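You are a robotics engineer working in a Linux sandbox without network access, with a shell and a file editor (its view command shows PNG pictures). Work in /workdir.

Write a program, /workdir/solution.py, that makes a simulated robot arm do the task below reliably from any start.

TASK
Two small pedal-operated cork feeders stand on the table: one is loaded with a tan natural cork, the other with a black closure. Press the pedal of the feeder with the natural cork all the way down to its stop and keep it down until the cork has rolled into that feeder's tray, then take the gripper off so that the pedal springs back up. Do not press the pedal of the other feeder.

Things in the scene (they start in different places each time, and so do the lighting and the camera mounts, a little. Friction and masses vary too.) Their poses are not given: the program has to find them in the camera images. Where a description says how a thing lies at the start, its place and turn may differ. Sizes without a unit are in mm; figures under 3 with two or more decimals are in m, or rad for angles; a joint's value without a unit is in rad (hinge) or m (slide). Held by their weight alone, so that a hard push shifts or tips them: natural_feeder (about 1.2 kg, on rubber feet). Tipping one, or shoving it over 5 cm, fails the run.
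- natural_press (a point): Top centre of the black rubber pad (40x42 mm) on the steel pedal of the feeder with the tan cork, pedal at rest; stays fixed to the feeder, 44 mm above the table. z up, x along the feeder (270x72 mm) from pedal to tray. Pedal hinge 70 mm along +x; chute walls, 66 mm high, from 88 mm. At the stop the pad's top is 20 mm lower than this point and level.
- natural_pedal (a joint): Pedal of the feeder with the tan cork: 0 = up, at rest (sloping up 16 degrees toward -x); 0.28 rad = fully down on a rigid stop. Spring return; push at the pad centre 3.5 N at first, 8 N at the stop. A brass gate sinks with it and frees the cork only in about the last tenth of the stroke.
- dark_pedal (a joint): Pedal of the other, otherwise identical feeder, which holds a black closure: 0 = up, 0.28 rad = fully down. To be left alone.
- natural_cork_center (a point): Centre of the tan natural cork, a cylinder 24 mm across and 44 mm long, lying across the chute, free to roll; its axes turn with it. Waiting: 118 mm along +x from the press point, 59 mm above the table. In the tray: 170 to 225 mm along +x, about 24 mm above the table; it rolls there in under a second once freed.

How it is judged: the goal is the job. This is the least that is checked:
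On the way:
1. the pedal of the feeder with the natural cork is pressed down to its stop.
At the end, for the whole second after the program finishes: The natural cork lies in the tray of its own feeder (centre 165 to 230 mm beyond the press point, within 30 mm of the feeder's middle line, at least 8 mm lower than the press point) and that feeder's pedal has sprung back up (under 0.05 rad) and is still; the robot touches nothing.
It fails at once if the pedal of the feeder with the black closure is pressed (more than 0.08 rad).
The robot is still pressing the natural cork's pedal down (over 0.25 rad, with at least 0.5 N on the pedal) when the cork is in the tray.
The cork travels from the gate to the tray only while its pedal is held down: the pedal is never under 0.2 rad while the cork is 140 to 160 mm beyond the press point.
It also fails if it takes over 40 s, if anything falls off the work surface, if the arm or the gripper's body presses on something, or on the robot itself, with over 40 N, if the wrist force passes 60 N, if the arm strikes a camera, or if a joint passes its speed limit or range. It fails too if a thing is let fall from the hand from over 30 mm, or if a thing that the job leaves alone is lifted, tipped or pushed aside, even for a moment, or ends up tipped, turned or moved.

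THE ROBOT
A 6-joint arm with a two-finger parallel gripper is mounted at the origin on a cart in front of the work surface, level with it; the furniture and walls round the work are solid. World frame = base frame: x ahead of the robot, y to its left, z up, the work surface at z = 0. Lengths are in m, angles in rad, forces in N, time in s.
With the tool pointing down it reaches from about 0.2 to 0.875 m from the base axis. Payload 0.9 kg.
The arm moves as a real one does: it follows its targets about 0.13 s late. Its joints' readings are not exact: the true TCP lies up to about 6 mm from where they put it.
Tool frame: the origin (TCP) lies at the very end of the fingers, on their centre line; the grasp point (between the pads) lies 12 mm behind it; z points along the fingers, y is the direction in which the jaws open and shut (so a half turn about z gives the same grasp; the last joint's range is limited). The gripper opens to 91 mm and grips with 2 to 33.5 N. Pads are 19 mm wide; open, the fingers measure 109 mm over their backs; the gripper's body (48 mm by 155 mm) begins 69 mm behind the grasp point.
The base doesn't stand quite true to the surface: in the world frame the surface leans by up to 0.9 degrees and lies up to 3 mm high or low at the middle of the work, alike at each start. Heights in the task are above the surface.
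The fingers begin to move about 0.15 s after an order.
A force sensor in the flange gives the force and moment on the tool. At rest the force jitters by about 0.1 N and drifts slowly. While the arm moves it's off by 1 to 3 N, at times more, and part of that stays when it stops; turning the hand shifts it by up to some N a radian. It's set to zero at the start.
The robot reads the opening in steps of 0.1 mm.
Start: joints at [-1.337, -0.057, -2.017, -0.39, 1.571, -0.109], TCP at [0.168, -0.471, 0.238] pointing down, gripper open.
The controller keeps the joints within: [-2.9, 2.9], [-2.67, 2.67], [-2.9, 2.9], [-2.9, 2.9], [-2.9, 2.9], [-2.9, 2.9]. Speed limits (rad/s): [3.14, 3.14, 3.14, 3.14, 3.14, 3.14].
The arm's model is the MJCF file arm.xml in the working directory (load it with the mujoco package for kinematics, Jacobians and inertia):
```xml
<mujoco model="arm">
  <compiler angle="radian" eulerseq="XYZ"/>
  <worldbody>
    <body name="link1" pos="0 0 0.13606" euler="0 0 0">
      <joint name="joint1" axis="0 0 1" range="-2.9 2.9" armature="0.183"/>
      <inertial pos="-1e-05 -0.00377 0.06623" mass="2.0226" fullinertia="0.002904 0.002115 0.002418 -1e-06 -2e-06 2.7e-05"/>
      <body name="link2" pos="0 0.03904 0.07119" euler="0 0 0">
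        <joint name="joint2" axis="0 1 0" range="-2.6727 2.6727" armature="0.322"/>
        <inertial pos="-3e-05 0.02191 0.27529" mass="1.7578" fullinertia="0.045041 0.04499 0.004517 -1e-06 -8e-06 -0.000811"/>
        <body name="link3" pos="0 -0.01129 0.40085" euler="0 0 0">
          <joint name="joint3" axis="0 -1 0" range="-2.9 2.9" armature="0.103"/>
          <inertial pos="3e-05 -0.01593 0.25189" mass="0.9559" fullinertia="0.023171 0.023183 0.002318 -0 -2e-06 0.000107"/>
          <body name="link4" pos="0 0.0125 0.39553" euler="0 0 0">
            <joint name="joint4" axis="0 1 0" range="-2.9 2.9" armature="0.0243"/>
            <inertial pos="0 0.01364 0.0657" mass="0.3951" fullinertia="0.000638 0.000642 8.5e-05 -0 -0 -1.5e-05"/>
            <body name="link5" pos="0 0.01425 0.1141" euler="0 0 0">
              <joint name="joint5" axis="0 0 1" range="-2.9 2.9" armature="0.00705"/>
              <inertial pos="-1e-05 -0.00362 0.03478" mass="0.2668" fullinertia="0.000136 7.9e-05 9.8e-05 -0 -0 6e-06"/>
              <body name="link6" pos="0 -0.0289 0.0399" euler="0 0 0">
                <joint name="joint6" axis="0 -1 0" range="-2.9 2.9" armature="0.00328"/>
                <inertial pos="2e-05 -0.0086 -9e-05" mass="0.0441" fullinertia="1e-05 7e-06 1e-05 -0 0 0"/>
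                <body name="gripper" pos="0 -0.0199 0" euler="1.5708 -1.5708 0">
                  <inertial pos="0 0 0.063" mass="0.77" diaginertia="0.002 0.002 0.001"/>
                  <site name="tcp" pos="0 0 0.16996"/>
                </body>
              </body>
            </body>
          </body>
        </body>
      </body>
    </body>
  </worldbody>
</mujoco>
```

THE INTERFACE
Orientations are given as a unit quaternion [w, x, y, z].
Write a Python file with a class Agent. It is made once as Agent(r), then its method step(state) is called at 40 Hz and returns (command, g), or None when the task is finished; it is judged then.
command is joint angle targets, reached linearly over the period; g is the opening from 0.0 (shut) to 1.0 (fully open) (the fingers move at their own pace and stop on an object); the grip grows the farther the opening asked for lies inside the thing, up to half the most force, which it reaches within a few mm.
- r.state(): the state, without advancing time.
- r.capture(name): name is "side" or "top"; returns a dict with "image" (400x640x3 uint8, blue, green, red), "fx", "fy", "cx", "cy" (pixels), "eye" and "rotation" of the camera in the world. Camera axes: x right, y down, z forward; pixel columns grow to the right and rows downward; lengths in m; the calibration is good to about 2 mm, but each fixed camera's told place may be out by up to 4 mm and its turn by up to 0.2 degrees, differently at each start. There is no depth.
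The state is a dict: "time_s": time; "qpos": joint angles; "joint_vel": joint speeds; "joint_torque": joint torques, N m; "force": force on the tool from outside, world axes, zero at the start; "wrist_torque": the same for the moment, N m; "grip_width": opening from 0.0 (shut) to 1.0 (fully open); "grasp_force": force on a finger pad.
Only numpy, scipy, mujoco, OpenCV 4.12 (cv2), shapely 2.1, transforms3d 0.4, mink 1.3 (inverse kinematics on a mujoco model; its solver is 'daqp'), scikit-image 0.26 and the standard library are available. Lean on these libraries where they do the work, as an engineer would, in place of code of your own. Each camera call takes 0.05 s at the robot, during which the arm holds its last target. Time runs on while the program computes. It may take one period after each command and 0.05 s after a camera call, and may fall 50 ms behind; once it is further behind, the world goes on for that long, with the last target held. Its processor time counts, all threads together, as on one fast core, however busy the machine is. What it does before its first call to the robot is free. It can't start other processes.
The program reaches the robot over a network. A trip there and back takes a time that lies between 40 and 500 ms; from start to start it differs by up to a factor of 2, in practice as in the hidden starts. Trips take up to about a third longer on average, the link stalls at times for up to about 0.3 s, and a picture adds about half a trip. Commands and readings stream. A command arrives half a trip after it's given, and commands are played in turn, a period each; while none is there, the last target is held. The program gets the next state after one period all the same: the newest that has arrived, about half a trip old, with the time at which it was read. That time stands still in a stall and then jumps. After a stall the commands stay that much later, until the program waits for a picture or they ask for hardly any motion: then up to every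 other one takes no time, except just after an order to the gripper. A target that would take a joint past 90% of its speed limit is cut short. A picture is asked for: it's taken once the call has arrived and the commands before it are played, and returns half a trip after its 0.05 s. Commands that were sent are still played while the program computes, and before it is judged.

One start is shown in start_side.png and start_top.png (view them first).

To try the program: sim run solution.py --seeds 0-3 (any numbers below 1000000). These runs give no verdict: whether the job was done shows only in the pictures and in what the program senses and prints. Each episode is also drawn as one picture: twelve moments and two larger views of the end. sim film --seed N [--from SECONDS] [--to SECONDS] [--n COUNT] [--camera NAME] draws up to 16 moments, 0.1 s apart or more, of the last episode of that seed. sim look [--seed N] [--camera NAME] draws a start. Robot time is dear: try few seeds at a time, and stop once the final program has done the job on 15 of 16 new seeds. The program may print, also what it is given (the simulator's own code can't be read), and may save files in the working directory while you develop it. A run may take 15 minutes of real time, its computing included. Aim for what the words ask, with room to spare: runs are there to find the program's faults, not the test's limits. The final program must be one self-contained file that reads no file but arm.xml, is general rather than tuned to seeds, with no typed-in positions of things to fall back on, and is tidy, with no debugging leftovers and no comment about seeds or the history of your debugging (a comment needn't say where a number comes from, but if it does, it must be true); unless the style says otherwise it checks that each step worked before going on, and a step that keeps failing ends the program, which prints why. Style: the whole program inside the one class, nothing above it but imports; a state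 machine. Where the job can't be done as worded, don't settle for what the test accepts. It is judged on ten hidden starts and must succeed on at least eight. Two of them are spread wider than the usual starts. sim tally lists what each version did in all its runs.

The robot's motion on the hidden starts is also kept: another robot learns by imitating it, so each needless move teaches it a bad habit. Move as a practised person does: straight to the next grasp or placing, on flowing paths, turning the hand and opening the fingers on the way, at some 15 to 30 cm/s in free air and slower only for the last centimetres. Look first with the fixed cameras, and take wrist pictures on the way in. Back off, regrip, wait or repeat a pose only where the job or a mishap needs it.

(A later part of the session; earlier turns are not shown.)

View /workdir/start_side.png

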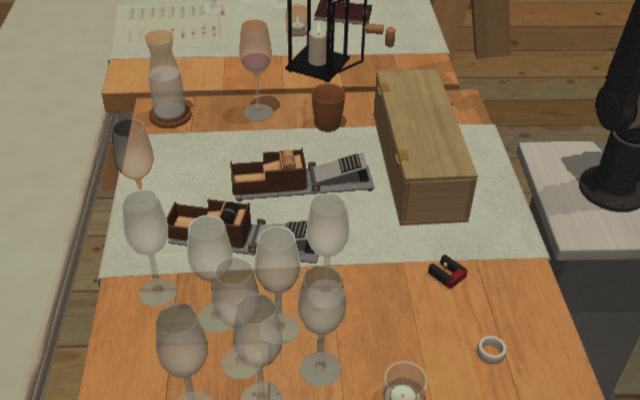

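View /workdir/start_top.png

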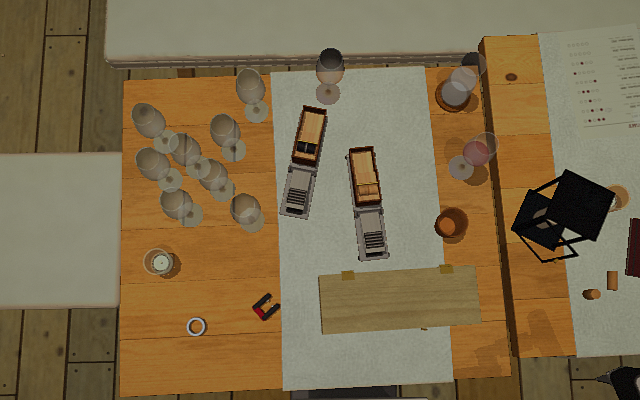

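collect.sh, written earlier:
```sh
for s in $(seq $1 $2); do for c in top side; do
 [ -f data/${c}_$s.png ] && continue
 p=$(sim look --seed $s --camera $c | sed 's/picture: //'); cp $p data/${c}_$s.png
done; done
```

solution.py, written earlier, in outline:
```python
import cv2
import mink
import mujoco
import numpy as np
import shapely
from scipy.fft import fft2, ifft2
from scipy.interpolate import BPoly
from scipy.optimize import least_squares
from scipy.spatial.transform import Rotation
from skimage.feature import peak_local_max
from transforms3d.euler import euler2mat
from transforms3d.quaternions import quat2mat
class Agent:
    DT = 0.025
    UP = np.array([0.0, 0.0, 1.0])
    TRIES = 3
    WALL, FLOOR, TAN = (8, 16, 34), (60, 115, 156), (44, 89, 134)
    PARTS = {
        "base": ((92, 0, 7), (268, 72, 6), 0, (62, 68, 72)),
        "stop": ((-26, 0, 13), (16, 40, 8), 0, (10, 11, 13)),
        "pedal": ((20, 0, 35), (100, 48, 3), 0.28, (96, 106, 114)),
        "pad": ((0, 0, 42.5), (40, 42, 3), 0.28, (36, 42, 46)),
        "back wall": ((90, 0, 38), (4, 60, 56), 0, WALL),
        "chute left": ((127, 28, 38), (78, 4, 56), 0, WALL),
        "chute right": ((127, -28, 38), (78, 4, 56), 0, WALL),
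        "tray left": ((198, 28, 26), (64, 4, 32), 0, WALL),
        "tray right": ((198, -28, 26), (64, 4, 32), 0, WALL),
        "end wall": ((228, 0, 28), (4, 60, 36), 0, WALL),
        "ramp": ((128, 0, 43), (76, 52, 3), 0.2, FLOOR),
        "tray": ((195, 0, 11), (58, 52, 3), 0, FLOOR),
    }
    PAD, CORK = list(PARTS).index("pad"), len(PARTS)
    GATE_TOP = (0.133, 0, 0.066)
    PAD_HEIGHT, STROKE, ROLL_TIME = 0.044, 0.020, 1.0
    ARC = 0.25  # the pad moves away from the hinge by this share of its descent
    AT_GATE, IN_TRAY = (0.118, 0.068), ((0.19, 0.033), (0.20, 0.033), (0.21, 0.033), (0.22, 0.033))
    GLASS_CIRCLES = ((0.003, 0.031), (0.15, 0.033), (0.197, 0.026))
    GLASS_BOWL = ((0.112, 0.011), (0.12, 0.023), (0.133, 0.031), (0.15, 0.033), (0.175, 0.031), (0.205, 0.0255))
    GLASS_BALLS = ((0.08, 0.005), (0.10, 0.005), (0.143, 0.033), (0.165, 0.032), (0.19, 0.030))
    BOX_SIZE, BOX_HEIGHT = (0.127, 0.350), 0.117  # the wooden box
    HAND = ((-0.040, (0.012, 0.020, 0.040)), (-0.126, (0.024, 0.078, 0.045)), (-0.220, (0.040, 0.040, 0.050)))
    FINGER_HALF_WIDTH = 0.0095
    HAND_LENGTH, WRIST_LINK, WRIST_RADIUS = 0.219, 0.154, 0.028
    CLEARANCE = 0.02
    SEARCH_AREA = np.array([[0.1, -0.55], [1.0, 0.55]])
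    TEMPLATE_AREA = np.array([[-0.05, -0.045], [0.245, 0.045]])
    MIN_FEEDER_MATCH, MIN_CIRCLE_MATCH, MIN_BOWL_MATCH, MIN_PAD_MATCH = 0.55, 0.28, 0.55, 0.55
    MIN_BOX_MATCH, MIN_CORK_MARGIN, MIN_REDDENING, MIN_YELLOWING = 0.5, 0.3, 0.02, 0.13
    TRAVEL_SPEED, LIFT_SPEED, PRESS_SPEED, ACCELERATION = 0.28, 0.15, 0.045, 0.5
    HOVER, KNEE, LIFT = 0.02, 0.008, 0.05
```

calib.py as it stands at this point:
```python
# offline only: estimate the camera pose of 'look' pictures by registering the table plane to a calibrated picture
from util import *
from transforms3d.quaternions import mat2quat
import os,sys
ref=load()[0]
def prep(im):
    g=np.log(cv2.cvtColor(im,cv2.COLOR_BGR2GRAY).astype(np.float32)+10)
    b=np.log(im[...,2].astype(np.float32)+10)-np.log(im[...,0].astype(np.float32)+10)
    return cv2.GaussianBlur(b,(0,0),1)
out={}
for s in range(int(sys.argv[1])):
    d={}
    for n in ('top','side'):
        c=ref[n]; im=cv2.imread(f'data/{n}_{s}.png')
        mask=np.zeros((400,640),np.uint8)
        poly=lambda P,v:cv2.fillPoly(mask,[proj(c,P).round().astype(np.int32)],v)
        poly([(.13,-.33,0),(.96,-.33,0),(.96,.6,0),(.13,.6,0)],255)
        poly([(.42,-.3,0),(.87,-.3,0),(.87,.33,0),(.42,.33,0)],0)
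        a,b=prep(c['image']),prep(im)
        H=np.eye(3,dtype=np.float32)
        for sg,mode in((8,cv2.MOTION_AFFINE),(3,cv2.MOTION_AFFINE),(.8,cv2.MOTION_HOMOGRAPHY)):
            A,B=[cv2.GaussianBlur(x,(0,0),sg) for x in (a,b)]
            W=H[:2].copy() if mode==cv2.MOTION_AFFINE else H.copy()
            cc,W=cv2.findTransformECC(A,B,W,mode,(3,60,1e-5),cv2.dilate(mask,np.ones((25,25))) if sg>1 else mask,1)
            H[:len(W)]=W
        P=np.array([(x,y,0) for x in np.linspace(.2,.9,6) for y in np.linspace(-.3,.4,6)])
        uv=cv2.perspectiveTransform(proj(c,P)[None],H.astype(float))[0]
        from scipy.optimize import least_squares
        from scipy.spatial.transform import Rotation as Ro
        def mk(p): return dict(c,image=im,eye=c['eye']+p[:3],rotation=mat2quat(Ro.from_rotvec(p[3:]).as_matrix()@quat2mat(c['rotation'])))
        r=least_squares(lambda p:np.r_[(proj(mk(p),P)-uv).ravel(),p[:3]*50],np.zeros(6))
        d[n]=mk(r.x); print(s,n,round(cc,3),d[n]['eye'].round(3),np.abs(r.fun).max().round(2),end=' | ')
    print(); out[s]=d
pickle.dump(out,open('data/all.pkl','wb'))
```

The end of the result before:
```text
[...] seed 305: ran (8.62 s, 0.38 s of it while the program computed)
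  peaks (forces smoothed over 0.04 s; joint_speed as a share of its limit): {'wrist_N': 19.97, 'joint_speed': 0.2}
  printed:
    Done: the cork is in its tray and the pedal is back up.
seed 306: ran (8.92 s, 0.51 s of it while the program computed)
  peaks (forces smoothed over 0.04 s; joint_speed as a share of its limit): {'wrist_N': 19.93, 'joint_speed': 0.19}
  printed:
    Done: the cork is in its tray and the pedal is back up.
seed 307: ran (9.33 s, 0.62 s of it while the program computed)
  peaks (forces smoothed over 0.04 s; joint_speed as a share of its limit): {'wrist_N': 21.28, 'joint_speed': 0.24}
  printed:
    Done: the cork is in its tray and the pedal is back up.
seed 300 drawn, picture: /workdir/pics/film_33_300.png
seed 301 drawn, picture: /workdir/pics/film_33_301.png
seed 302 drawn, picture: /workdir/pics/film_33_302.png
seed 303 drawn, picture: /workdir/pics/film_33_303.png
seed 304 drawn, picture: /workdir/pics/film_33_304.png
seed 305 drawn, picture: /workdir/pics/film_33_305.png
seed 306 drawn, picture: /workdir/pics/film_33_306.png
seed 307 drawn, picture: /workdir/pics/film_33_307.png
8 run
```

```bash
cd /workdir; sim run solution.py --seeds 308-315 --film | grep -v drawn; python - <<'E'
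import cv2,glob,numpy as np
for k in range(2):
    ims=[]
    for s in range(300+8*k,308+8*k):
        im=cv2.imread(sorted(glob.glob(f'pics/film_*_{s}.png'))[-1]);x=np.hstack([im[720:1040,150:500],im[720:1040,690:1060]])
        x=cv2.resize(x,None,fx=1.35,fy=1.35,interpolation=cv2.INTER_CUBIC);cv2.putText(x,str(s),(5,25),0,.9,(255,0,0),2);ims.append(x)
    cv2.imwrite(f'm{k}.png',np.vstack([np.hstack(ims[2*i:2*i+2]) for i in range(4)]))
E
sim tally
```

View /workdir/m0.png

View /workdir/m1.png

```text
seed 308: ran (8.39 s, 0.34 s of it while the program computed)
  peaks (forces smoothed over 0.04 s; joint_speed as a share of its limit): {'wrist_N': 21.18, 'joint_speed': 0.2}
  printed:
    Done: the cork is in its tray and the pedal is back up.
seed 309: ran (8.97 s, 0.59 s of it while the program computed)
  peaks (forces smoothed over 0.04 s; joint_speed as a share of its limit): {'wrist_N': 21.68, 'joint_speed': 0.24}
  printed:
    Done: the cork is in its tray and the pedal is back up.
seed 310: ran (10.78 s, 0.78 s of it while the program computed)
  peaks (forces smoothed over 0.04 s; joint_speed as a share of its limit): {'wrist_N': 22.75, 'joint_speed': 0.23}
  printed:
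    Done: the cork is in its tray and the pedal is back up.
seed 311: ran (9.54 s, 0.71 s of it while the program computed)
  peaks (forces smoothed over 0.04 s; joint_speed as a share of its limit): {'wrist_N': 20.02, 'joint_speed': 0.22}
  printed:
    Done: the cork is in its tray and the pedal is back up.
seed 312: ran (9.52 s, 0.25 s of it while the program computed)
  peaks (forces smoothed over 0.04 s; joint_speed as a share of its limit): {'wrist_N': 22.66, 'joint_speed': 0.26}
  printed:
    Done: the cork is in its tray and the pedal is back up.
seed 313: ran (9.63 s, 0.52 s of it while the program computed)
  peaks (forces smoothed over 0.04 s; joint_speed as a share of its limit): {'wrist_N': 21.09, 'joint_speed': 0.22}
  printed:
    Done: the cork is in its tray and the pedal is back up.
seed 314: ran (8.17 s, 0.21 s of it while the program computed)
  peaks (forces smoothed over 0.04 s; joint_speed as a share of its limit): {'wrist_N': 19.28, 'joint_speed': 0.2}
  printed:
    Done: the cork is in its tray and the pedal is back up.
seed 315: ran (8.95 s, 0.35 s of it while the program computed)
  peaks (forces smoothed over 0.04 s; joint_speed as a share of its limit): {'wrist_N': 21.88, 'joint_speed': 0.26}
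  printed:
    Done: the cork is in its tray and the pedal is back up.
8 run
version 1, grab.py: 4 runs, on seeds 0-3; peak wrist force 0 N, highest fall 0 mm, largest shift of a thing to be left alone 0 mm
version 2, dev.py: 1 runs, on seeds 1; peak wrist force 27 N, highest fall 11 mm, largest shift of a thing to be left alone 0 mm
version 3, dev.py: 4 runs, on seeds 2,8,23,28; peak wrist force 26 N, highest fall 13 mm, largest shift of a thing to be left alone 0 mm
version 4, dev.py: 4 runs, on seeds 100-103; peak wrist force 24 N, highest fall 12 mm, largest shift of a thing to be left alone 0 mm
version 5, dev.py: 3 runs, on seeds 68,102,201; peak wrist force 26 N, highest fall 12 mm, largest shift of a thing to be left alone 0 mm
version 6, solution.py: 8 runs, on seeds 200-207; peak wrist force 23 N, highest fall 13 mm, largest shift of a thing to be left alone 0 mm
version 7, solution.py as it stands: 17 runs, on seeds 201,300-315; peak wrist force 23 N, highest fall 13 mm, largest shift of a thing to be left alone 0 mm
```

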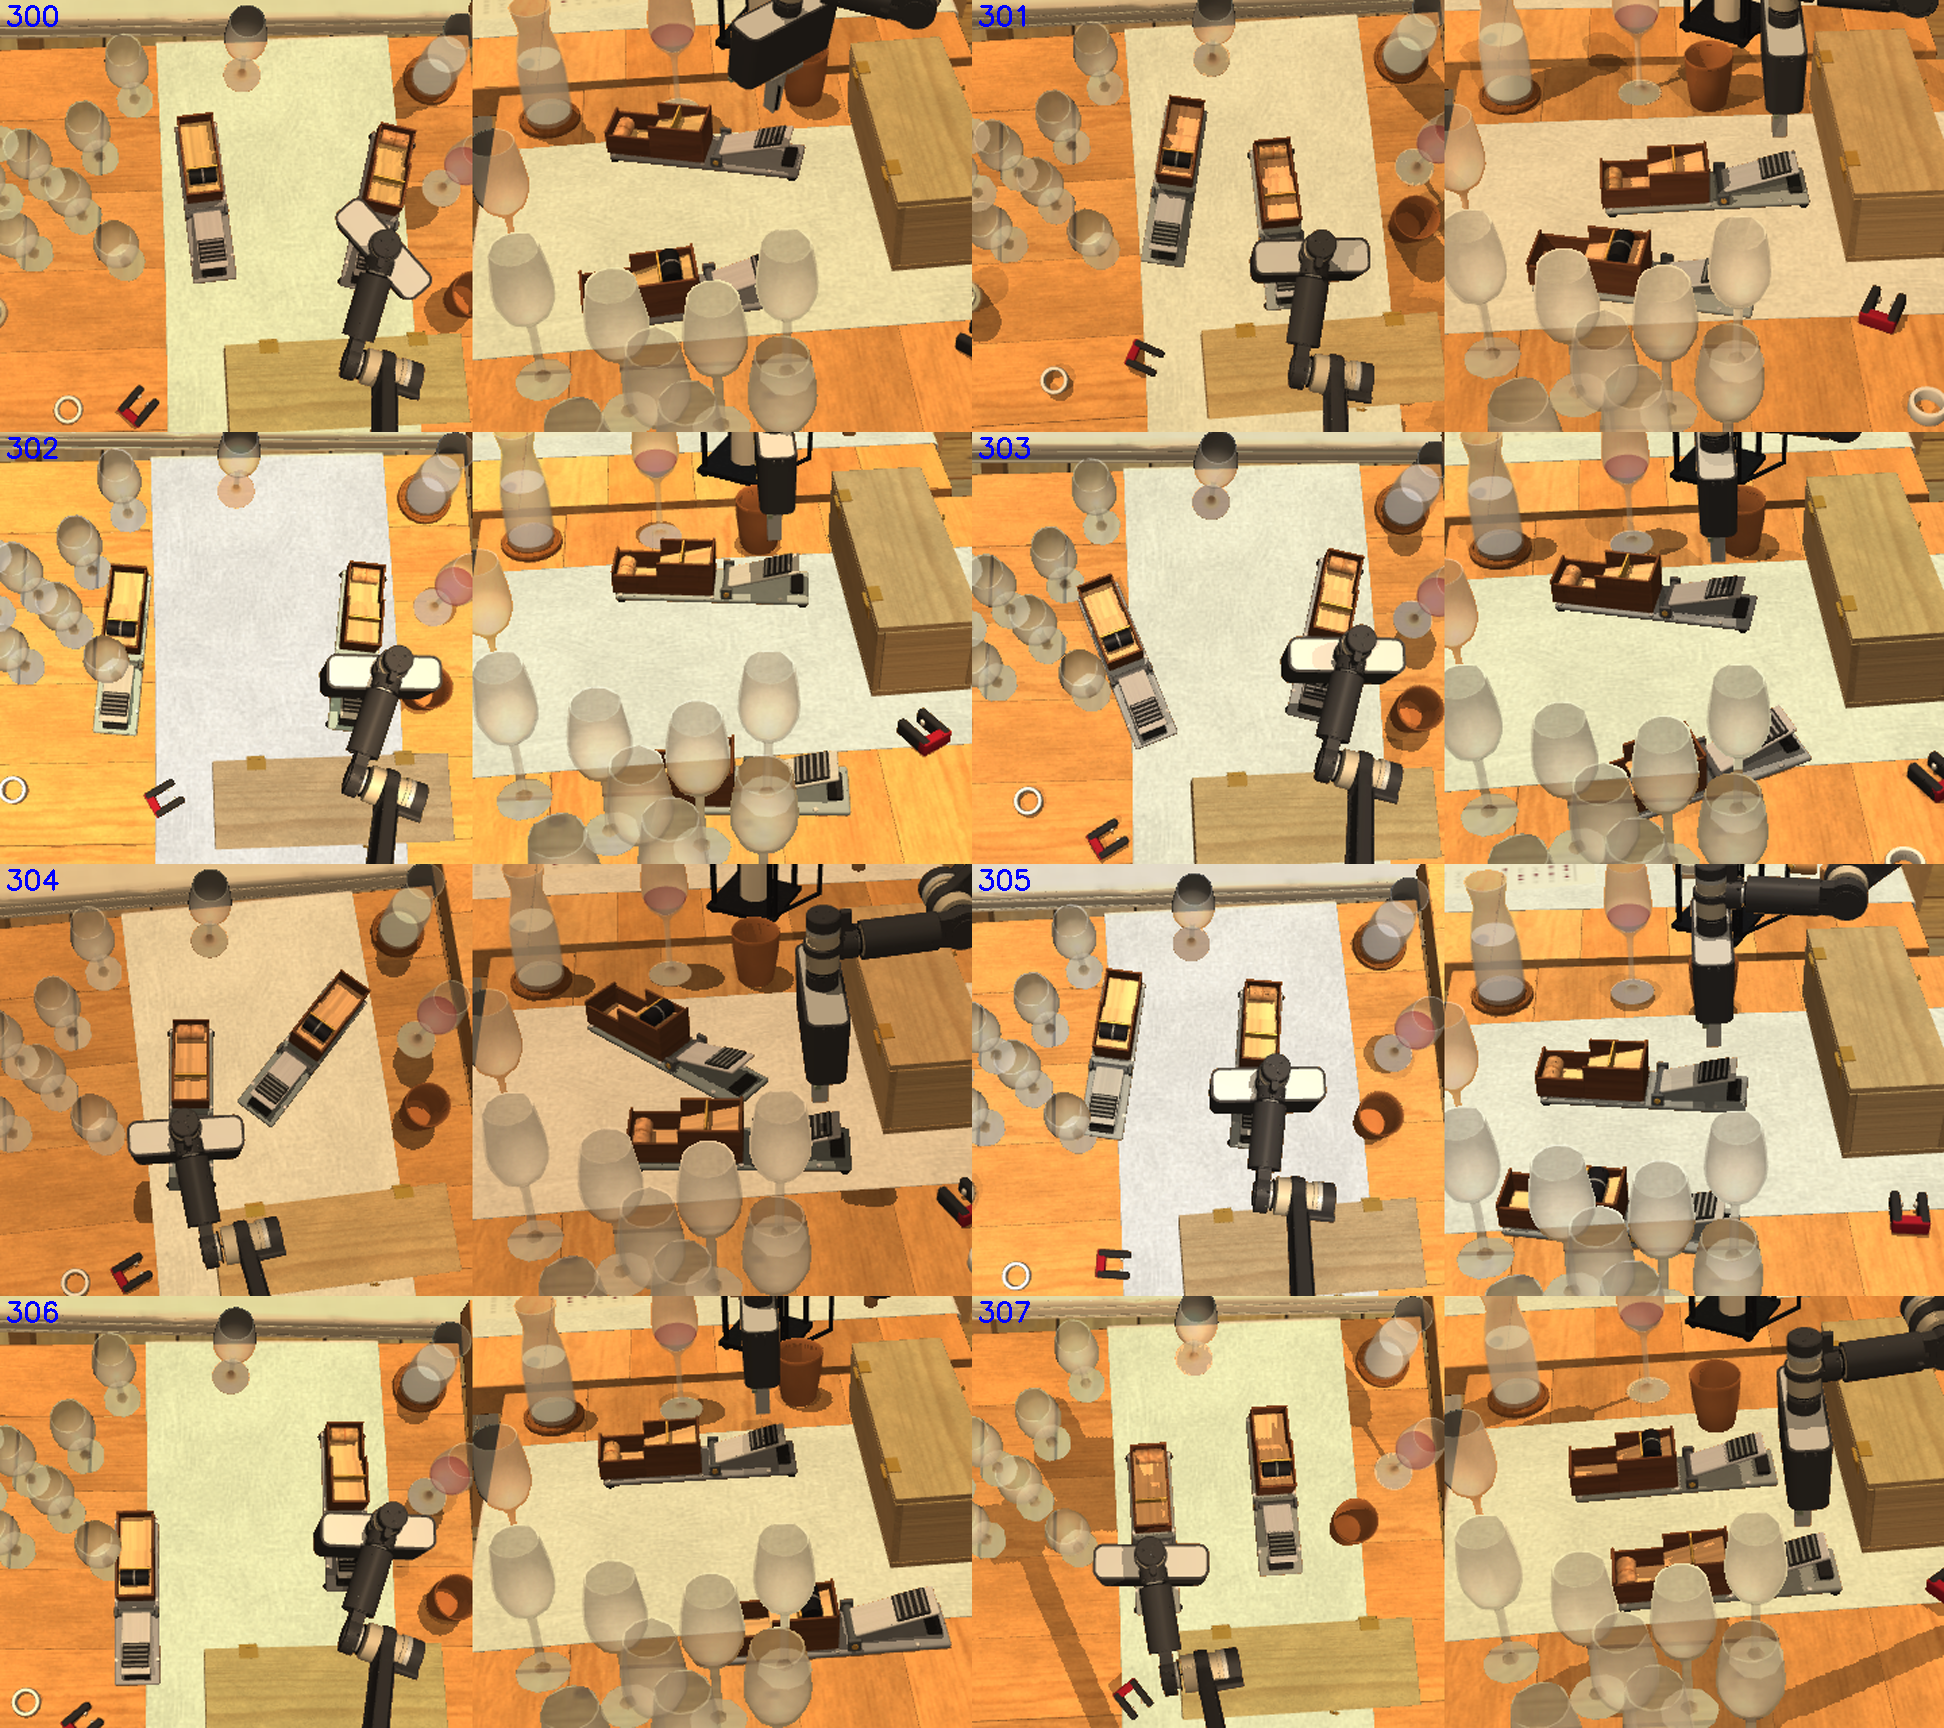

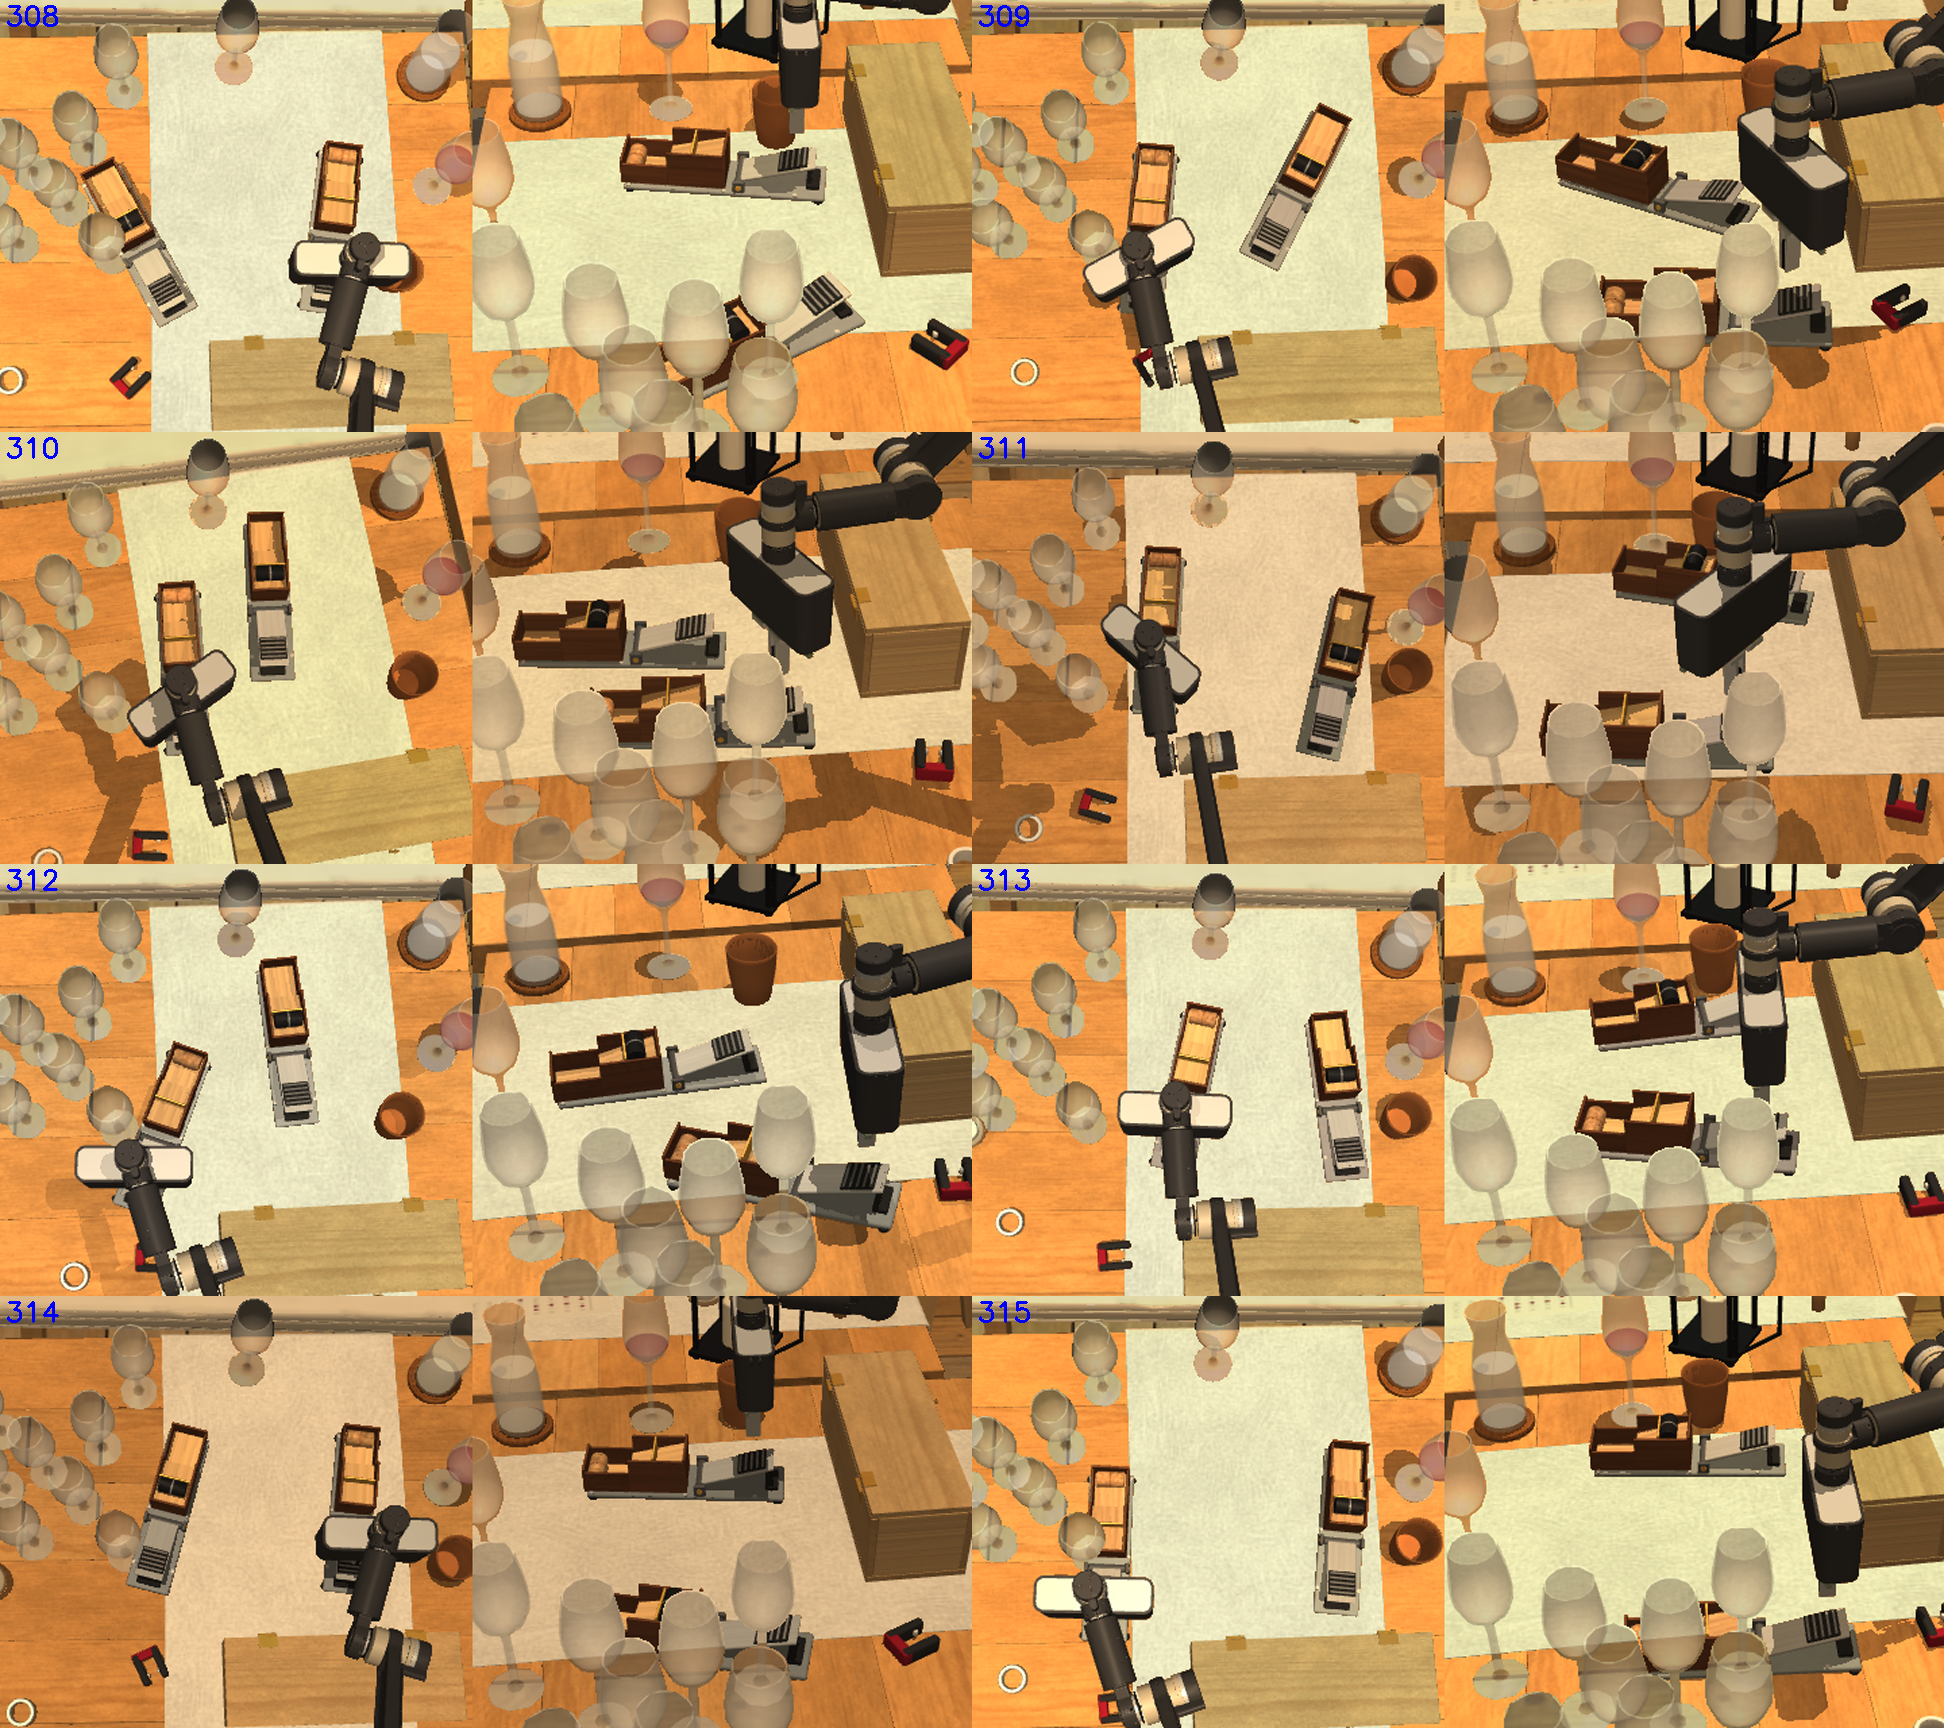

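```bash
cd /workdir; bash collect.sh 300 300; sed -e 's/range(int(sys.argv\[1\]))/[300]/' -e 's#data/all.pkl#data/s300.pkl#' calib.py > c2.py; python c2.py; python - <<'E'
import pickle,numpy as np
from solution import Agent
a=Agent(None);d=pickle.load(open('data/s300.pkl','rb'))[300];rng=np.random.default_rng(0)
for k in range(4):
    V={n:dict(c,tone=a.tone(np.clip(c['image']+rng.normal(0,k*.5,c['image'].shape),0,255))) for n,c in d.items()}
    a.survey(V);a.command=np.array([-1.337, -0.057, -2.017, -0.39, 1.571, -0.109]);a.plan_approach()
    print(a.feeder.round(3),a.glass_balls[::5,:2].round(3).tolist(),a.hand.as_euler('xyz',degrees=True).round())
E
```

```text
300 top 0.974 [0.309 0.132 1.382] 1.68 | 300 side 0.942 [0.625 1.089 0.975] 0.78 | 
[ 0.565 -0.134 -0.233] [[0.566, 0.256], [0.746, 0.304], [0.698, -0.266], [0.845, 0.247], [0.899, 0.067]] [180.   0.   0.]
[ 0.565 -0.134 -0.233] [[0.566, 0.256], [0.746, 0.304], [0.698, -0.266], [0.845, 0.247], [0.899, 0.067]] [180.   0.   0.]
[ 0.565 -0.134 -0.233] [[0.566, 0.256], [0.746, 0.304], [0.698, -0.266], [0.845, 0.247], [0.899, 0.067]] [180.   0.   0.]
[ 0.565 -0.134 -0.233] [[0.566, 0.256], [0.746, 0.304], [0.698, -0.266], [0.845, 0.247], [0.899, 0.067]] [180.   0.   0.]
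```

```bash
cd /workdir; mkdir -p dev && mv t[0-9]*.py ana.py calib.py c2.py chk.py collect.sh dev.py grab.py meas.py mkdev.py sheet.py shift.py summ.py util.py vis.py m0.png m1.png z.png top3.png side3.png data dev/; ls; grep -nE "open\(|pickle|seed|print" solution.py; sed -n 100,175p solution.py; sim tally solution.py | tail -1
```

```text
arm.xml
dev
pics
solution.py
start_side.png
start_top.png
99:        print(message)
        self.state = None

    # ---------------------------------------------------------------- states

    def look(self, sensed):
        """Finds the natural cork's feeder and a free way to its pedal."""
        self.before = {name: self.picture(name) for name in ("top", "side")}
        problem = self.survey(self.before) or self.plan_approach()
        if not problem:
            self.enter(self.approach)
        elif self.ticks == self.TRIES:
            self.finish(f"Stopped: {problem}.")

    def approach(self, sensed):
        """Follows the planned curve, and notes at its end how late the readings follow the commands."""
        if np.linalg.norm(sensed["force"]) > self.KNOCK_FORCE:
            return self.finish("Stopped: the hand met something on the way to the pedal.")
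        self.move(self.path[self.ticks - 1], self.turns[self.ticks - 1])
        if self.ticks == len(self.path):
            read = np.argmin(np.linalg.norm(self.path - self.tcp(sensed["qpos"])[0], axis=1))
            self.feel_speed = self.OVERRUN / np.clip((self.ticks - read) * self.DT, 0.25, 0.8)
            self.depth, self.free_depth = -self.HOVER, -self.HEIGHT_DOUBT
            self.free_forces = [sensed["force"][2]]
            self.enter(self.press)

    def press(self, sensed):
        """Goes briskly through the stroke that must follow the first touch, then feels for the stop."""
        reached = self.reached_depth(sensed)
        if reached < -self.HEIGHT_DOUBT - self.GIVE:
            self.free_forces.append(sensed["force"][2])
        push = sensed["force"][2] - np.median(self.free_forces[-10:])
        if push < self.TOUCH_FORCE:
            self.free_depth = np.clip(reached, -self.HEIGHT_DOUBT, 0)
        if push > self.STOP_FORCE + self.presses * self.RETRY_FORCE:
            self.presses += 1
            return self.enter(self.hold)
        if self.depth > self.STROKE + self.GIVE + self.HEIGHT_DOUBT:
            return self.let_go("the pedal's stop was not found")
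        left = self.free_depth + self.STROKE + self.GIVE - self.depth
        if left > 0 or self.fresh:
            self.depth += self.DT * np.clip(left / 0.1, self.feel_speed, self.PRESS_SPEED)
            self.move(self.stroke_point(self.depth), self.hand)

    def hold(self, sensed):
        """Keeps the pedal down until the cork is in the tray; presses harder if it has not left."""
        self.held = self.picture("top")
        arrived = max(self.reddening(self.held, *place) for place in self.IN_TRAY) > self.MIN_REDDENING
        gone = self.reddening(self.held, *self.AT_GATE) < -self.MIN_REDDENING
        rolled = self.now - self.since > self.ROLL_TIME
        # A glass may hide the tray: a cork that has left the gate has got there by the rolling time.
        if arrived or (gone and rolled):
            self.let_go(None)
        elif rolled and self.presses < self.TRIES:
            self.enter(self.press)
        elif rolled:
            self.let_go("the cork was not seen to roll into the tray")

    def let_go(self, problem):
        """Plans the way back up the stroke, and leaves for the release."""
        self.problem = problem
        points = [self.stroke_point(depth) for depth in (self.depth, -self.KNEE, -self.KNEE, -self.LIFT)]
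        self.path, _ = self.timed(points, self.LIFT_SPEED, 0.0)
        self.enter(self.release)

    def release(self, sensed):
        self.move(self.path[self.ticks - 1], self.hand)
        if self.ticks == len(self.path):
            self.enter(self.confirm)

    def confirm(self, sensed):
        """Checks that the hand is off the pedal and that the pedal is back up."""
        if self.problem:
            return self.finish(f"Stopped: {self.problem}.")
        up = self.pad_is_up(self.picture("side")) or self.gate_is_up(self.picture("top"))
        if up and self.reached_depth(self.r.state()) < -self.HOVER:
            self.finish("Done: the cork is in its tray and the pedal is back up.")
version 7, solution.py as it stands: 17 runs, on seeds 201,300-315; peak wrist force 23 N, highest fall 13 mm, largest shift of a thing to be left alone 0 mm
```

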